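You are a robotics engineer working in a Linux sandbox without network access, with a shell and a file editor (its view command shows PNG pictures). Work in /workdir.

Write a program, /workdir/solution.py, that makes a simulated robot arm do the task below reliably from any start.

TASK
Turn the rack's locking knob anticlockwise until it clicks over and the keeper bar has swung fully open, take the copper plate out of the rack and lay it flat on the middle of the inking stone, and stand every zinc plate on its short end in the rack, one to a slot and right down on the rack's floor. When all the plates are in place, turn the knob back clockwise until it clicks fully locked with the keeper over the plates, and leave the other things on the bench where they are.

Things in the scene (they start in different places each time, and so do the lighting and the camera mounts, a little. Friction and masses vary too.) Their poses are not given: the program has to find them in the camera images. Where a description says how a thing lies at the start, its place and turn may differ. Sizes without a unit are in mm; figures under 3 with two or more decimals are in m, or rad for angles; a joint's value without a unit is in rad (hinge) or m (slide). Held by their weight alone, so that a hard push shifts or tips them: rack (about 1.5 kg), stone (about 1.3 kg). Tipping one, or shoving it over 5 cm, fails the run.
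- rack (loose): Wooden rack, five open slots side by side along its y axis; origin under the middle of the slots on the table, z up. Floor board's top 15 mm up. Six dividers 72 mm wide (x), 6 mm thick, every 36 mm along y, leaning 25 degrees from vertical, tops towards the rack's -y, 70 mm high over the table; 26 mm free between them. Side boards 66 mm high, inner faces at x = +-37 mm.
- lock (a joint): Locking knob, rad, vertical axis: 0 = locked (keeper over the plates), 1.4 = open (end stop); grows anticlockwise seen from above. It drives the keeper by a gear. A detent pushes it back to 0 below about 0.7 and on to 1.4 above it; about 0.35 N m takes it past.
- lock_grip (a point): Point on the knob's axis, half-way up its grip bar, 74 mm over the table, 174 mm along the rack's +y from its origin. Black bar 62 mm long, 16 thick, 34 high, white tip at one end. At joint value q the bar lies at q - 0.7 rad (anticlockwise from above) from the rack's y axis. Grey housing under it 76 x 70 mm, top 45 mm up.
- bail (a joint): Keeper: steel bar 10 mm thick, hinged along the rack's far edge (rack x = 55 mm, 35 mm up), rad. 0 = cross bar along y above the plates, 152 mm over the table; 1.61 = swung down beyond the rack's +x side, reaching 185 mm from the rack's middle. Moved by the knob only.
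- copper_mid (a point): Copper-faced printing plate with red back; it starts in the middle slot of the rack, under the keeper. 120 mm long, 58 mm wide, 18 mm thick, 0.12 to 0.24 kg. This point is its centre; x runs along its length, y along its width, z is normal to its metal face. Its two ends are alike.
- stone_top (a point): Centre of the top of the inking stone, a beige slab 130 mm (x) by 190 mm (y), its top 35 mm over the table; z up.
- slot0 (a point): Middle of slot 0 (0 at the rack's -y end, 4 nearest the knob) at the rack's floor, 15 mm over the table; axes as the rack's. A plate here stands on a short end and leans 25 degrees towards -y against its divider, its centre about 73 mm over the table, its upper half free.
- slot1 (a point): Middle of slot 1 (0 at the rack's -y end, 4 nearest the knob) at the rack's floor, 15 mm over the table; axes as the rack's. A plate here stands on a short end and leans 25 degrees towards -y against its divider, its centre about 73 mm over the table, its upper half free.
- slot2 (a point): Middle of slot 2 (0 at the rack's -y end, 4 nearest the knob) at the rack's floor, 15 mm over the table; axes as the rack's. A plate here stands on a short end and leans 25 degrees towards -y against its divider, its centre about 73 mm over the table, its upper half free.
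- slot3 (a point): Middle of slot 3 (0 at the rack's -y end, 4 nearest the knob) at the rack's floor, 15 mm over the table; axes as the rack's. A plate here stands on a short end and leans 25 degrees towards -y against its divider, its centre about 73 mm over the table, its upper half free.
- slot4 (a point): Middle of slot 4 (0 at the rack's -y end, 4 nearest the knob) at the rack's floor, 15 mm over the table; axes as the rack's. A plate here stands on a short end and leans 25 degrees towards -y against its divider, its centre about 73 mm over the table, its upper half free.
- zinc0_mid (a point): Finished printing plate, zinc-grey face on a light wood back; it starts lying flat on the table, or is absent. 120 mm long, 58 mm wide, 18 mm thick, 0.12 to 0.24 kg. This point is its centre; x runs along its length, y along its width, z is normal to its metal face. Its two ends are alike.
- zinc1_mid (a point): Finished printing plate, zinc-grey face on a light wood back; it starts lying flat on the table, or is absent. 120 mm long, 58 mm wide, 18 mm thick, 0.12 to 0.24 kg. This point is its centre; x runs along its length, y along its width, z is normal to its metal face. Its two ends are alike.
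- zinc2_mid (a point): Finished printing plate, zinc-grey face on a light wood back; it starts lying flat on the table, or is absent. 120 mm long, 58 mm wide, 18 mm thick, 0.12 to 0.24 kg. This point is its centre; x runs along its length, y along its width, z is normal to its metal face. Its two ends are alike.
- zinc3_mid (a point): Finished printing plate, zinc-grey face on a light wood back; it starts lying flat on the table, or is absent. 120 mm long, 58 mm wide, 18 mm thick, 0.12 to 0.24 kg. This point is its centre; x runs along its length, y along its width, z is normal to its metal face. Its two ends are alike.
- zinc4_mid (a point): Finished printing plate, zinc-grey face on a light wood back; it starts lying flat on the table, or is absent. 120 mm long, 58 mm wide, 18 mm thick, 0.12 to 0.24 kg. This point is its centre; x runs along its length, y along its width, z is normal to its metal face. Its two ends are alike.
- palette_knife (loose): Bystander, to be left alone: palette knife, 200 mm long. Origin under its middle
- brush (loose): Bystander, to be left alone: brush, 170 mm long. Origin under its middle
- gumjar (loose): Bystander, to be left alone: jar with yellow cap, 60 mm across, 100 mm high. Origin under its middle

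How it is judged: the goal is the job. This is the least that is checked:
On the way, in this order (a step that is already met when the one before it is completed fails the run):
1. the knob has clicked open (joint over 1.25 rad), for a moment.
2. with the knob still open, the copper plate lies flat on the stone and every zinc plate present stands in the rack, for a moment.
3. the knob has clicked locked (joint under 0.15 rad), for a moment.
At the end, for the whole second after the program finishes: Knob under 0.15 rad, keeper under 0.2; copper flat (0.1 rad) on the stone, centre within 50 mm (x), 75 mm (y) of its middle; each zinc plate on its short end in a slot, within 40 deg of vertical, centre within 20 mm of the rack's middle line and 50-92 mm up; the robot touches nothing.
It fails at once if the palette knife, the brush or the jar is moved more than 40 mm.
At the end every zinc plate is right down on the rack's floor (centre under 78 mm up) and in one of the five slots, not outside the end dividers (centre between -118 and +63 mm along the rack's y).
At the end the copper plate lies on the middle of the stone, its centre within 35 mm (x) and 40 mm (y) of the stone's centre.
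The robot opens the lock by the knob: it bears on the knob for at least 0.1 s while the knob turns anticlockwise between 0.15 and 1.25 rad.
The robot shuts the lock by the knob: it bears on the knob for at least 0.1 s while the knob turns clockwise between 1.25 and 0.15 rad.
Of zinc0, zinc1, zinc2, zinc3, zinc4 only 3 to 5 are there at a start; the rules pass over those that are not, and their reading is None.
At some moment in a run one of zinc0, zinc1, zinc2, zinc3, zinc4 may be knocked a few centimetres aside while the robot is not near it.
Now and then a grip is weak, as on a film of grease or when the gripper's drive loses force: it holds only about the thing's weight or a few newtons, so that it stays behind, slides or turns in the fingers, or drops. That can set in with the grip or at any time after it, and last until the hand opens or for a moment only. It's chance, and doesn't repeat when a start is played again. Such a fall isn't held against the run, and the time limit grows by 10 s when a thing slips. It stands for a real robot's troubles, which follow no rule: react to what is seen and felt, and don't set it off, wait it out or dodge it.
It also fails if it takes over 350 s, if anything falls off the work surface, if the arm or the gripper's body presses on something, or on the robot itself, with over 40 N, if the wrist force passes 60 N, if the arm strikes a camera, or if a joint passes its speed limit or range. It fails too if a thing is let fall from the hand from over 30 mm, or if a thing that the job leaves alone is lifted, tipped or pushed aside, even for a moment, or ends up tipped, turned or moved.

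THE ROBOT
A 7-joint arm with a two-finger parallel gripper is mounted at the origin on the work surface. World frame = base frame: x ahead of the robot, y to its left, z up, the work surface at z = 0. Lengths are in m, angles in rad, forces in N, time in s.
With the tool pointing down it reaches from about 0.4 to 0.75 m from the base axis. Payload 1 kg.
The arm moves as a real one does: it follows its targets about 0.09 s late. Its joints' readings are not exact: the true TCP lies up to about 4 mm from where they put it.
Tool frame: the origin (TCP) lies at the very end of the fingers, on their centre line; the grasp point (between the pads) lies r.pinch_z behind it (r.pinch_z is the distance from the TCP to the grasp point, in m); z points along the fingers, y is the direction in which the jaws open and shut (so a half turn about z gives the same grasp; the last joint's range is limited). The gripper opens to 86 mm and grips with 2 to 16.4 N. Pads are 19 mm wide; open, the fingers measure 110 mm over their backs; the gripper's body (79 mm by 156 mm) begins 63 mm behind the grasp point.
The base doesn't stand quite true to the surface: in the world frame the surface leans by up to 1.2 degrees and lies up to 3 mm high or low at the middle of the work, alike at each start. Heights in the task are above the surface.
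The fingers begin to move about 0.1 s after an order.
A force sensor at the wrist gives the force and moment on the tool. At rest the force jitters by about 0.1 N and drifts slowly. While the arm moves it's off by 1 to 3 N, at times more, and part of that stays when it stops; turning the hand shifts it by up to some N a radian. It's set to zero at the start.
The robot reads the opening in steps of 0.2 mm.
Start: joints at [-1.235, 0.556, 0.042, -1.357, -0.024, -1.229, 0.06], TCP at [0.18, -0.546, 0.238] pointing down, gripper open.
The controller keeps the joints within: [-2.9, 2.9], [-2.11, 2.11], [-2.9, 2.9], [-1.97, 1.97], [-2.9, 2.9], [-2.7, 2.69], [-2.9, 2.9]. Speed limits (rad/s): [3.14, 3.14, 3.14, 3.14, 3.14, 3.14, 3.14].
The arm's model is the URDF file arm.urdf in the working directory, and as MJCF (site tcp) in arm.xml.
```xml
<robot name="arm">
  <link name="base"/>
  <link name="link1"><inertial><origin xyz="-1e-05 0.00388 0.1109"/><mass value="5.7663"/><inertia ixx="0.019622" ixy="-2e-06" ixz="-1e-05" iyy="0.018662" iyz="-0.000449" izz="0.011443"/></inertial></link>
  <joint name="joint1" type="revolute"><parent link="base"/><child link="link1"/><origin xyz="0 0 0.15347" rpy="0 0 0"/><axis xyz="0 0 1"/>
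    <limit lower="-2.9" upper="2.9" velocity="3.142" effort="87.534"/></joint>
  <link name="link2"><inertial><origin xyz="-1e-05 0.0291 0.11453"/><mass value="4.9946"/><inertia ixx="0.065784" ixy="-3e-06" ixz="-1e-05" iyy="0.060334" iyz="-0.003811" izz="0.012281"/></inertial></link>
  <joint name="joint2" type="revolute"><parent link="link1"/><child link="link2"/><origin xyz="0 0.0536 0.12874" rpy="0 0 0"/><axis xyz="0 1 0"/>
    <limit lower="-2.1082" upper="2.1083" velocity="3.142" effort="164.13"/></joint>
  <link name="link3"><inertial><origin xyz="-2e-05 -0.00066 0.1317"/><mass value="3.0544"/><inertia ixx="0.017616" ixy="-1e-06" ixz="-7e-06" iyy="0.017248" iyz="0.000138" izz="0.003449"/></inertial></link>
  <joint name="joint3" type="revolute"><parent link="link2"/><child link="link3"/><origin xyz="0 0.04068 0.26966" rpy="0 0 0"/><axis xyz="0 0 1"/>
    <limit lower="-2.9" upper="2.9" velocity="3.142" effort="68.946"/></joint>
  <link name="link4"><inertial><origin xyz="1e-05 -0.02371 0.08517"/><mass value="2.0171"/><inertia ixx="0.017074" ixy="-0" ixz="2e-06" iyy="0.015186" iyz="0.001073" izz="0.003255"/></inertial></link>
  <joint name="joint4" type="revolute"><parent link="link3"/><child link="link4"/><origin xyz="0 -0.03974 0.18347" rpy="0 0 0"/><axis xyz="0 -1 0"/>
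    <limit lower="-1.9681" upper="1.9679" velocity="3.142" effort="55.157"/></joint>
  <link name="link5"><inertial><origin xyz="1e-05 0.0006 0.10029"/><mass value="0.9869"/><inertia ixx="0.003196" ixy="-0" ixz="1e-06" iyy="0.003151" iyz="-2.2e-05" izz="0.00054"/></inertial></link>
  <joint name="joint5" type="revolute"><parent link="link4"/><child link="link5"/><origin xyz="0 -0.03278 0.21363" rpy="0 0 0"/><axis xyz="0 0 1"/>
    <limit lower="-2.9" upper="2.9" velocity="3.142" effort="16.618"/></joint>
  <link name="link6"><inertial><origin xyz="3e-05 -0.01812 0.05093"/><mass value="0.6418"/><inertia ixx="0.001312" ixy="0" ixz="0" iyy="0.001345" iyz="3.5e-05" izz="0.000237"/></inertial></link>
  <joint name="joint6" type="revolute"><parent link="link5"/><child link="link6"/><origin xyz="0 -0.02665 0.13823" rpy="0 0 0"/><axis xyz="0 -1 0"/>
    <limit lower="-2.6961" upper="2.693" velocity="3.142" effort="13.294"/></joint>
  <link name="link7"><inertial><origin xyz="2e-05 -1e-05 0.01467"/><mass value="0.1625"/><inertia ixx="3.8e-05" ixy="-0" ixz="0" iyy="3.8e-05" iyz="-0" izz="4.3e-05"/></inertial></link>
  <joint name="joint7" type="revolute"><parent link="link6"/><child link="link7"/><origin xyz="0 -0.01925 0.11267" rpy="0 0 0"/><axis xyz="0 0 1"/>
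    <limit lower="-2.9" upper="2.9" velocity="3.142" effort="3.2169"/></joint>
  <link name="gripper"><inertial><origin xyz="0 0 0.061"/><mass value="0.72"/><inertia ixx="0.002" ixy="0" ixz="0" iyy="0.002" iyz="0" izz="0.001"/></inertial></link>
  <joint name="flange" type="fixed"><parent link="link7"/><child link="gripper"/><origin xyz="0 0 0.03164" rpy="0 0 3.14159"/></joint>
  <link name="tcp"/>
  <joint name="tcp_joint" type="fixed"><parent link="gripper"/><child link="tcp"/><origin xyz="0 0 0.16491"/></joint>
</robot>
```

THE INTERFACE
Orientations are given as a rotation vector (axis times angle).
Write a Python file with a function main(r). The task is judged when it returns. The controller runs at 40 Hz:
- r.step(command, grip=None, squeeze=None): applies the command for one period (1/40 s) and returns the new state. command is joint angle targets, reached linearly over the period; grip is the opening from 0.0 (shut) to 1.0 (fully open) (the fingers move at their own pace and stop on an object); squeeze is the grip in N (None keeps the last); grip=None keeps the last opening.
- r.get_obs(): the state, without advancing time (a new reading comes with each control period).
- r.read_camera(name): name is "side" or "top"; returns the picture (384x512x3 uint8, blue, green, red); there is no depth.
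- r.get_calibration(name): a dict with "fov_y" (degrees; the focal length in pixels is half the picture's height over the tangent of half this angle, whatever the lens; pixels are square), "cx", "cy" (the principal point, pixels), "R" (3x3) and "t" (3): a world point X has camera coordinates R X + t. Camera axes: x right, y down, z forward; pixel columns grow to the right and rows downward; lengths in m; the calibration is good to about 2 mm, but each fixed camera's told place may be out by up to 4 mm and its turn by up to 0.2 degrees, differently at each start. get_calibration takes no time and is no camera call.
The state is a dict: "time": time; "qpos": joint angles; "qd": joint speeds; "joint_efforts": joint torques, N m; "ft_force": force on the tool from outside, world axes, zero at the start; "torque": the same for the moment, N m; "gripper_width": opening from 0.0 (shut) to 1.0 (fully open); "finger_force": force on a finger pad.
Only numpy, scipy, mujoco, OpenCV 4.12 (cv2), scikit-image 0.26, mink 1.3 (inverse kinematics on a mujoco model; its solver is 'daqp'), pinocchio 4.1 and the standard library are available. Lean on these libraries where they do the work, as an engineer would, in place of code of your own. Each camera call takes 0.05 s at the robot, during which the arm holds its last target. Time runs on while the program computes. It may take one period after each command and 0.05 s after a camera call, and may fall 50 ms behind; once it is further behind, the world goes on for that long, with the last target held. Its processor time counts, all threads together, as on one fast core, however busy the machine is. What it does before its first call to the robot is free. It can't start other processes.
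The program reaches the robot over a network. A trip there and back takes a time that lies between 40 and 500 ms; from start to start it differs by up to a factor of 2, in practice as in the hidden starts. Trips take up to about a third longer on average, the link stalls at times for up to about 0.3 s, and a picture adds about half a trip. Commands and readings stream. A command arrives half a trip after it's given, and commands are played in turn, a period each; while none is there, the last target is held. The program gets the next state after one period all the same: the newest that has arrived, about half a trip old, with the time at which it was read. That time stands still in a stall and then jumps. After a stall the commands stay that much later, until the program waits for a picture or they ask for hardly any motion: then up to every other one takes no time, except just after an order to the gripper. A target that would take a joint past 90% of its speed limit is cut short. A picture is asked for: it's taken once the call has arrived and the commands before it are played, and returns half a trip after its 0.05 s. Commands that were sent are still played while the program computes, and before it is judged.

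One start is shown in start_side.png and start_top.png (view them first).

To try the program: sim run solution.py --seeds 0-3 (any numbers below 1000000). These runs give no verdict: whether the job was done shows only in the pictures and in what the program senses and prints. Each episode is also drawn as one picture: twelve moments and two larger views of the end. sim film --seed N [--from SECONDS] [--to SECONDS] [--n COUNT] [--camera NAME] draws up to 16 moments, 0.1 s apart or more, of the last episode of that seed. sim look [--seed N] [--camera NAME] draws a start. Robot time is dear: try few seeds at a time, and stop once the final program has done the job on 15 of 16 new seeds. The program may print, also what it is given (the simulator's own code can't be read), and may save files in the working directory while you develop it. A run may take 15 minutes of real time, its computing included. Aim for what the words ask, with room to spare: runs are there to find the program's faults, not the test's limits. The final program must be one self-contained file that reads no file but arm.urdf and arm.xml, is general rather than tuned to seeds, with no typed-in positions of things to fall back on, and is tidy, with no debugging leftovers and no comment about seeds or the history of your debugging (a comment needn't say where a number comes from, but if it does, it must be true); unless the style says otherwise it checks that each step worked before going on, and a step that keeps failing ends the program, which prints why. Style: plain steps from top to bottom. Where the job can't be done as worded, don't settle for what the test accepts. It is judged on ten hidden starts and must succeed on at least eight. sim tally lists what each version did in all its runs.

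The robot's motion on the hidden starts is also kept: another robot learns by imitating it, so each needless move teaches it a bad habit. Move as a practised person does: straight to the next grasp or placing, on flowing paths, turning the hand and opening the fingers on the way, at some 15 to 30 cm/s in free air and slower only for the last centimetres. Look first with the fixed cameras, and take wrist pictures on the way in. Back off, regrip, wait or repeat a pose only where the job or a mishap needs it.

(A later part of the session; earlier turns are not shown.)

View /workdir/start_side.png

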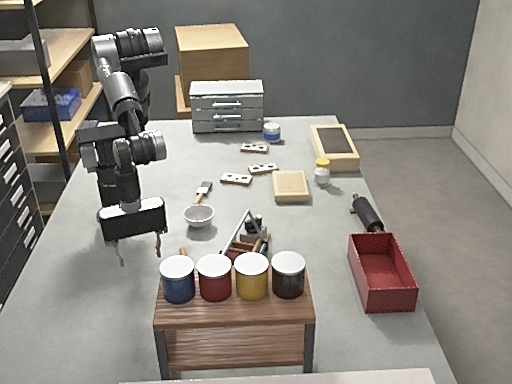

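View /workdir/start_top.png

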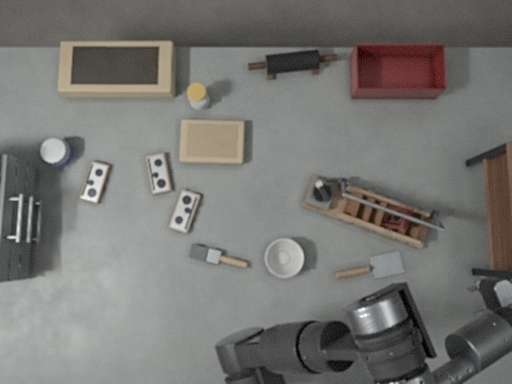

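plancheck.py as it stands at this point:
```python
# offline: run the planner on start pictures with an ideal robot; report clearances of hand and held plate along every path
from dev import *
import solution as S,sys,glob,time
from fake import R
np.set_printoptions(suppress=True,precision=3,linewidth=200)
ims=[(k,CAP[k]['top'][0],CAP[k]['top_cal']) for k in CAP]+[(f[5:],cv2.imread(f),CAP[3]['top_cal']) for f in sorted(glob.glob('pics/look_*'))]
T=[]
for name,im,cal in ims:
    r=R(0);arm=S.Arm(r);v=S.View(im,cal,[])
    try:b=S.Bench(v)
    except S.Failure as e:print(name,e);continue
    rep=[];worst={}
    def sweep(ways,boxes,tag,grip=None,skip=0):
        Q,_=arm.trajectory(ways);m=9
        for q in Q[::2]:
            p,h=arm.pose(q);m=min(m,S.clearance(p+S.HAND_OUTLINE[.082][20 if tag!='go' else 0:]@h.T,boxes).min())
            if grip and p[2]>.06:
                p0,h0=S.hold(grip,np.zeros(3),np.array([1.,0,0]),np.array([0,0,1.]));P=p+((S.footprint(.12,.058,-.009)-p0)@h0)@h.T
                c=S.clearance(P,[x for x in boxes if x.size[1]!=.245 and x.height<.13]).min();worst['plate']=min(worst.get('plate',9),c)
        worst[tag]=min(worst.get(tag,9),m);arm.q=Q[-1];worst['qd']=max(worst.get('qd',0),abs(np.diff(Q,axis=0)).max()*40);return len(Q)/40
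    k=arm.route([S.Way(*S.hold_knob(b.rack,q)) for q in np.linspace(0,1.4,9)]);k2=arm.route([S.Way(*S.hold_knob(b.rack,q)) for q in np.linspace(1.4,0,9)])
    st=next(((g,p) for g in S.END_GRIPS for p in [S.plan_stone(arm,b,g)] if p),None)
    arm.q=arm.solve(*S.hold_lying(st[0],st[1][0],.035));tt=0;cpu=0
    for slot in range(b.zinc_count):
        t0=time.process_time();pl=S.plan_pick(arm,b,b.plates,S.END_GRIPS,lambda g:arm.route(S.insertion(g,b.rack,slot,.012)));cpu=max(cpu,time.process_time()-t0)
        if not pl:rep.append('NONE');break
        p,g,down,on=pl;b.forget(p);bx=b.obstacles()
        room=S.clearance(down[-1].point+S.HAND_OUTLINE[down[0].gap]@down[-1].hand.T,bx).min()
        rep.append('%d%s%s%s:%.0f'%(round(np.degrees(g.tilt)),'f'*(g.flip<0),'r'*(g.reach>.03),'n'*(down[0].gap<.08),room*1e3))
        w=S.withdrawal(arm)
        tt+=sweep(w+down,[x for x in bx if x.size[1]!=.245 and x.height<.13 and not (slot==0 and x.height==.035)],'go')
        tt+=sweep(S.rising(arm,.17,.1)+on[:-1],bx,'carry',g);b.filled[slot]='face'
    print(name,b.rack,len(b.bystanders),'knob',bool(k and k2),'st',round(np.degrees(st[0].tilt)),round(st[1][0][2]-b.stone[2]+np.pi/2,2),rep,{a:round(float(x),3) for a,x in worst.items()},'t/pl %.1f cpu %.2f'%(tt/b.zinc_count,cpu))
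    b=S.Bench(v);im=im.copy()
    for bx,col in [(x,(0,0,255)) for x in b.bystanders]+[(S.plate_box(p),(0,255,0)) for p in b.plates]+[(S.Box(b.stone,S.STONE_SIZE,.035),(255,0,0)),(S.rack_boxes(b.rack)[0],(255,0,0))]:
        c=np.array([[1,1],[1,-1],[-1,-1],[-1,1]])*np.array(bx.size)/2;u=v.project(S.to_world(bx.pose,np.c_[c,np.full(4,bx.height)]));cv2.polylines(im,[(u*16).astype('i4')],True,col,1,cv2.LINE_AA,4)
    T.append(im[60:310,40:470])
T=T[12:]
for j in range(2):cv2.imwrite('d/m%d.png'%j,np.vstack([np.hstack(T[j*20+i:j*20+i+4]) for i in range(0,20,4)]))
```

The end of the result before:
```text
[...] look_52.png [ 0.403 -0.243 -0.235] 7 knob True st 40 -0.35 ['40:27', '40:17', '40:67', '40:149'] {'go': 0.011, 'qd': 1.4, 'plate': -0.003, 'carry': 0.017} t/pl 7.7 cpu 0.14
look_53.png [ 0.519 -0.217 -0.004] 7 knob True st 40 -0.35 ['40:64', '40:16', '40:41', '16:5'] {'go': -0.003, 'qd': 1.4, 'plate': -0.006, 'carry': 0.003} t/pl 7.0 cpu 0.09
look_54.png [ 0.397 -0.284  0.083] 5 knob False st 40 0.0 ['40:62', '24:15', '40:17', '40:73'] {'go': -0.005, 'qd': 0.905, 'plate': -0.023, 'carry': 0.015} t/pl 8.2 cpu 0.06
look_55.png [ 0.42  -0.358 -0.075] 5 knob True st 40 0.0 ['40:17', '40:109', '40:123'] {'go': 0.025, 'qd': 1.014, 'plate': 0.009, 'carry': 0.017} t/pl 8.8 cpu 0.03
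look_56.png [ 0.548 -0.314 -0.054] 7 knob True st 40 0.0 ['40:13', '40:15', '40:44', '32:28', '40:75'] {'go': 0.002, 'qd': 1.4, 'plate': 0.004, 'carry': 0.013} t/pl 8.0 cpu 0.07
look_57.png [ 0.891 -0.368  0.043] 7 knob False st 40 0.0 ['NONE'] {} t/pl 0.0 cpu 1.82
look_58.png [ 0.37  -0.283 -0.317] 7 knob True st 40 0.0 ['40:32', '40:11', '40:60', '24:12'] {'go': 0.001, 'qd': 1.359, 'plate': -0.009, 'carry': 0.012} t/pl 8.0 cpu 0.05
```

View /workdir/d/m0.png

View /workdir/d/m1.png

```bash
cd /workdir; python - <<'E'
s=open('plancheck.py').read()
i=s.index('    def sweep');j=s.index('    k=arm.route')
s=s[:i]+'''    def sweep(ways,boxes,tag,grip=None):
        Q,_=arm.trajectory(ways);PH=[arm.pose(q) for q in Q[::2]];ps=np.array([p for p,h in PH])
        sets={tag:np.array([p+S.HAND_OUTLINE[.082][20 if tag!='go' else 0:]@h.T for p,h in PH])}
        if grip:
            p0,h0=S.hold(grip,np.zeros(3),np.array([1.,0,0]),np.array([0,0,1.]));sets['plate']=np.array([p+((S.footprint(.12,.058,-.009)-p0)@h0)@h.T for p,h in PH])
        for t,P in sets.items():
            for x in boxes:
                if t=='plate' and x.height>.13:continue
                c=S.clearance(P,[x]).min(1)
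                if t=='plate':c=np.where((ps[:,2]<.06)|((x.size[1]==.245)&(np.linalg.norm(ps-ways[-1].point,axis=1)<.085)),9,c)
                if c.min()<worst.get(t,(9,))[0]:worst[t]=(round(float(c.min()),3),x.height,float(np.round(x.size[0],3)),S.to_local(b.rack,ps[c.argmin()]).round(2).tolist())
        arm.q=Q[-1];return len(Q)/40
'''+s[j:]
s=s.replace("{a:round(float(x),3) for a,x in worst.items()}","{a:x for a,x in worst.items() if x[0]<.008}")
open('plancheck.py','w').write(s)
E
python plancheck.py | cut -d']' -f3- | grep -v '^ {}'
```

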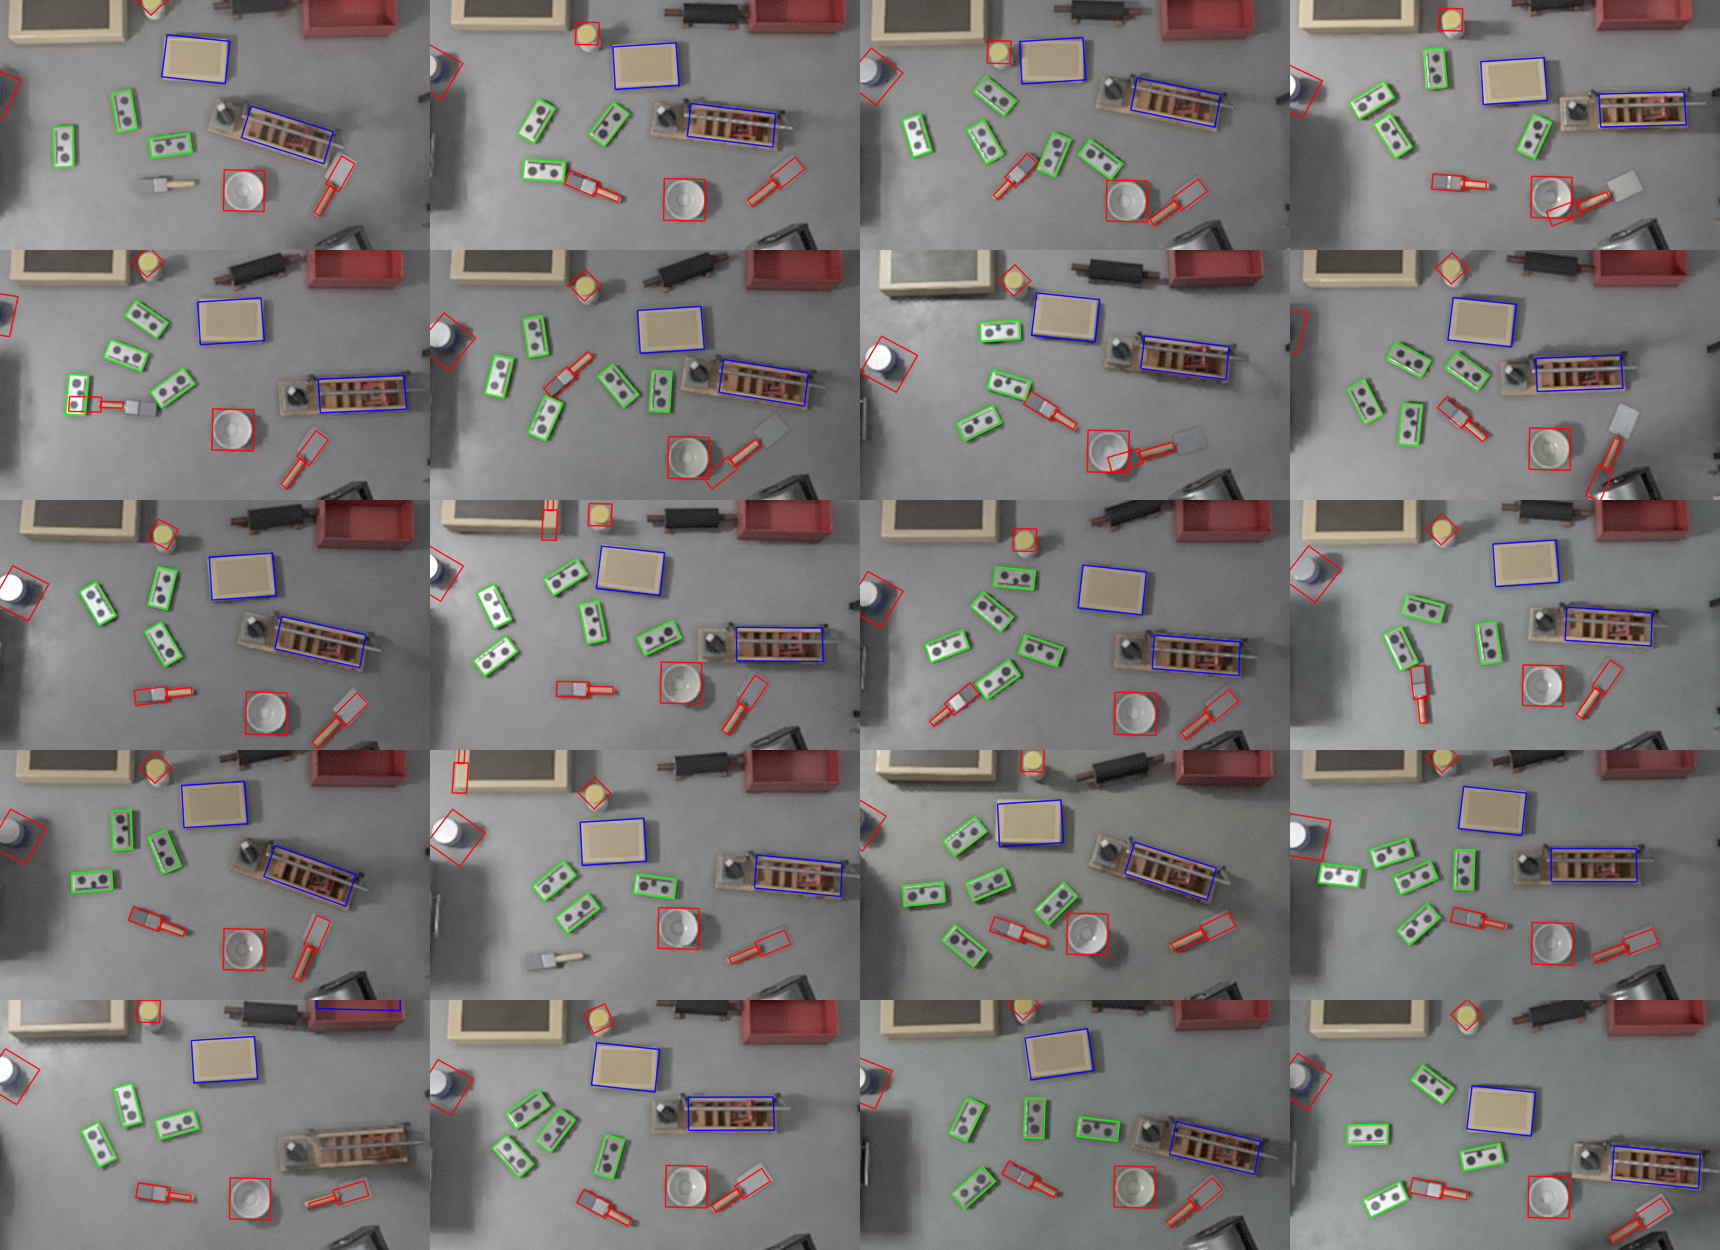

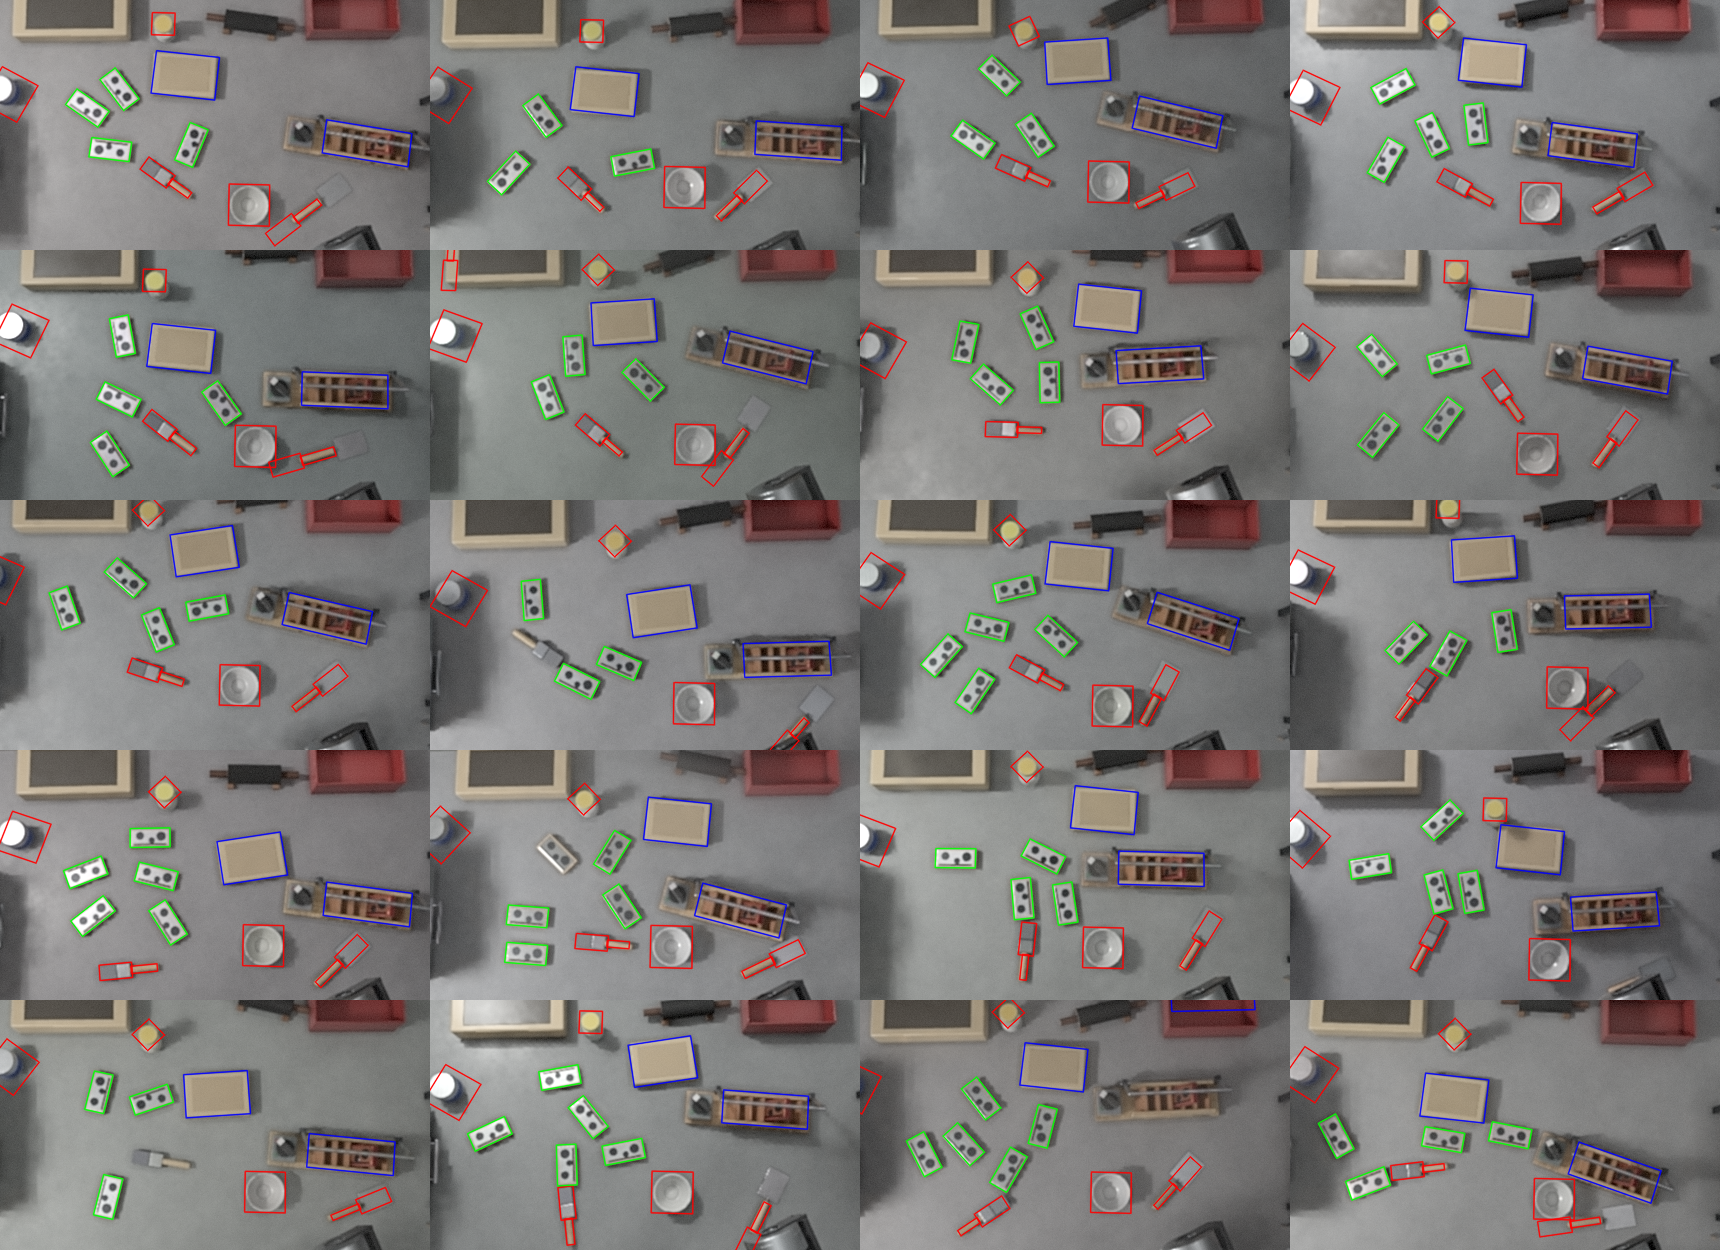

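```text
 {'plate': (-0.0, 0.091, 0.064, [0.05, 0.16, 0.16])} t/pl 7.6 cpu 0.06
 {'plate': (-0.004, 0.091, 0.064, [0.0, 0.13, 0.16])} t/pl 8.2 cpu 0.05
 {'plate': (0.001, 0.091, 0.064, [-0.0, 0.11, 0.16])} t/pl 8.1 cpu 0.04
 {'plate': (0.004, 0.091, 0.064, [0.05, 0.16, 0.17])} t/pl 9.1 cpu 0.05
 {'plate': (0.0, 0.091, 0.064, [0.0, 0.15, 0.17])} t/pl 8.3 cpu 0.06
 {'go': (-0.0, 0.091, 0.064, [-0.02, 0.18, 0.11]), 'plate': (-0.005, 0.091, 0.064, [-0.01, 0.14, 0.15])} t/pl 8.0 cpu 0.07
 {'plate': (-0.002, 0.091, 0.064, [0.05, 0.18, 0.17])} t/pl 8.2 cpu 0.05
 {'plate': (-0.005, 0.091, 0.064, [0.03, 0.09, 0.14])} t/pl 8.2 cpu 0.06
 {'plate': (0.001, 0.091, 0.064, [0.02, 0.14, 0.16])} t/pl 7.2 cpu 0.05
 {'go': (-0.002, 0.091, 0.064, [-0.01, 0.18, 0.13]), 'plate': (0.003, 0.091, 0.064, [0.05, 0.15, 0.16])} t/pl 6.9 cpu 0.09
 {'go': (-0.002, 0.091, 0.064, [-0.0, 0.15, 0.11]), 'plate': (-0.003, 0.091, 0.064, [-0.05, 0.12, 0.16])} t/pl 7.5 cpu 0.04
 {'plate': (-0.001, 0.091, 0.064, [0.02, 0.14, 0.16])} t/pl 7.7 cpu 0.07
 {'plate': (0.002, 0.091, 0.064, [0.06, 0.15, 0.16])} t/pl 8.7 cpu 0.05
 {'go': (0.001, 0.091, 0.064, [-0.04, 0.28, 0.04]), 'carry': (0.001, 0.091, 0.064, [-0.04, 0.28, 0.02]), 'plate': (0.002, 0.091, 0.064, [0.03, 0.16, 0.16])} t/pl 8.2 cpu 0.14
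 {'go': (0.003, 0.091, 0.064, [-0.07, 0.21, 0.11]), 'plate': (-0.004, 0.091, 0.064, [0.05, 0.12, 0.15])} t/pl 7.6 cpu 0.04
 {'plate': (0.002, 0.091, 0.064, [-0.02, 0.12, 0.16])} t/pl 7.6 cpu 0.06
 {'plate': (0.003, 0.091, 0.064, [-0.01, 0.12, 0.16])} t/pl 8.4 cpu 0.07
 {'go': (-0.029, 0.091, 0.064, [0.05, 0.18, 0.05]), 'plate': (-0.002, 0.091, 0.064, [0.02, 0.15, 0.16])} t/pl 8.0 cpu 0.07
 {'plate': (-0.002, 0.091, 0.064, [0.05, 0.11, 0.16])} t/pl 7.5 cpu 0.04
 {'go': (-0.003, 0.091, 0.064, [-0.07, 0.19, 0.1]), 'plate': (-0.001, 0.091, 0.064, [-0.01, 0.14, 0.16])} t/pl 8.4 cpu 0.04
 {'plate': (-0.003, 0.091, 0.064, [0.03, 0.15, 0.16])} t/pl 7.8 cpu 0.04
 {'go': (0.002, 0.091, 0.064, [-0.06, 0.19, 0.11]), 'plate': (-0.002, 0.091, 0.064, [-0.03, 0.12, 0.16])} t/pl 7.8 cpu 0.14
 {'go': (0.006, 0.091, 0.064, [-0.05, 0.2, 0.12]), 'plate': (-0.001, 0.091, 0.064, [0.01, 0.15, 0.16])} t/pl 7.7 cpu 0.07
 {'go': (0.004, 0.091, 0.064, [-0.05, 0.18, 0.12]), 'plate': (-0.001, 0.091, 0.064, [0.01, 0.15, 0.17])} t/pl 7.7 cpu 0.06
 {'plate': (-0.008, 0.091, 0.064, [-0.02, 0.1, 0.14])} t/pl 8.1 cpu 0.06
 {'plate': (-0.002, 0.091, 0.064, [-0.01, 0.15, 0.16])} t/pl 8.7 cpu 0.05
 {'plate': (0.002, 0.091, 0.064, [0.02, 0.15, 0.17])} t/pl 8.8 cpu 0.05
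 {'plate': (0.0, 0.091, 0.064, [-0.04, 0.13, 0.16])} t/pl 8.7 cpu 0.04
 {'plate': (0.004, 0.091, 0.064, [-0.01, 0.12, 0.17])} t/pl 7.7 cpu 0.05
 {'plate': (0.003, 0.091, 0.064, [-0.02, 0.14, 0.17])} t/pl 7.6 cpu 0.06
 {'plate': (0.001, 0.091, 0.064, [0.05, 0.13, 0.17])} t/pl 8.2 cpu 0.06
 {'go': (0.004, 0.09, 0.012, [0.19, 0.1, 0.05]), 'plate': (0.005, 0.091, 0.064, [0.01, 0.14, 0.17])} t/pl 7.3 cpu 0.10
 {'plate': (-0.005, 0.091, 0.064, [0.02, 0.13, 0.15])} t/pl 8.3 cpu 0.05
 {'go': (0.006, 0.091, 0.064, [0.05, 0.2, 0.12]), 'plate': (-0.007, 0.091, 0.064, [-0.01, 0.1, 0.15])} t/pl 8.1 cpu 0.08
 {'plate': (-0.002, 0.091, 0.064, [0.02, 0.14, 0.16])} t/pl 8.0 cpu 0.07
 {'go': (0.005, 0.091, 0.064, [-0.01, 0.19, 0.12]), 'plate': (-0.003, 0.091, 0.064, [-0.0, 0.14, 0.16])} t/pl 7.2 cpu 0.05
 {'carry': (0.006, 0.1, 0.066, [0.12, 0.62, 0.04]), 'plate': (0.007, 0.091, 0.064, [0.07, 0.16, 0.17])} t/pl 8.8 cpu 0.08
 {'plate': (-0.003, 0.091, 0.064, [-0.01, 0.14, 0.16])} t/pl 7.7 cpu 0.26
 {'go': (-0.003, 0.075, 0.13, [0.16, 0.13, 0.06]), 'carry': (0.003, 0.091, 0.064, [-0.08, 0.27, 0.04]), 'plate': (-0.006, 0.091, 0.064, [-0.0, 0.09, 0.15])} t/pl 7.0 cpu 0.12
 {'go': (-0.005, 0.075, 0.13, [0.08, 0.1, 0.08]), 'plate': (-0.023, 0.1, 0.066, [0.31, 0.25, 0.14])} t/pl 8.2 cpu 0.10
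 {'go': (0.002, 0.091, 0.064, [-0.07, 0.14, 0.11]), 'plate': (0.004, 0.091, 0.064, [-0.01, 0.15, 0.17])} t/pl 8.0 cpu 0.07
 {'go': (0.001, 0.091, 0.064, [-0.03, 0.2, 0.11]), 'plate': (-0.009, 0.091, 0.064, [-0.02, 0.11, 0.15])} t/pl 8.0 cpu 0.07
```

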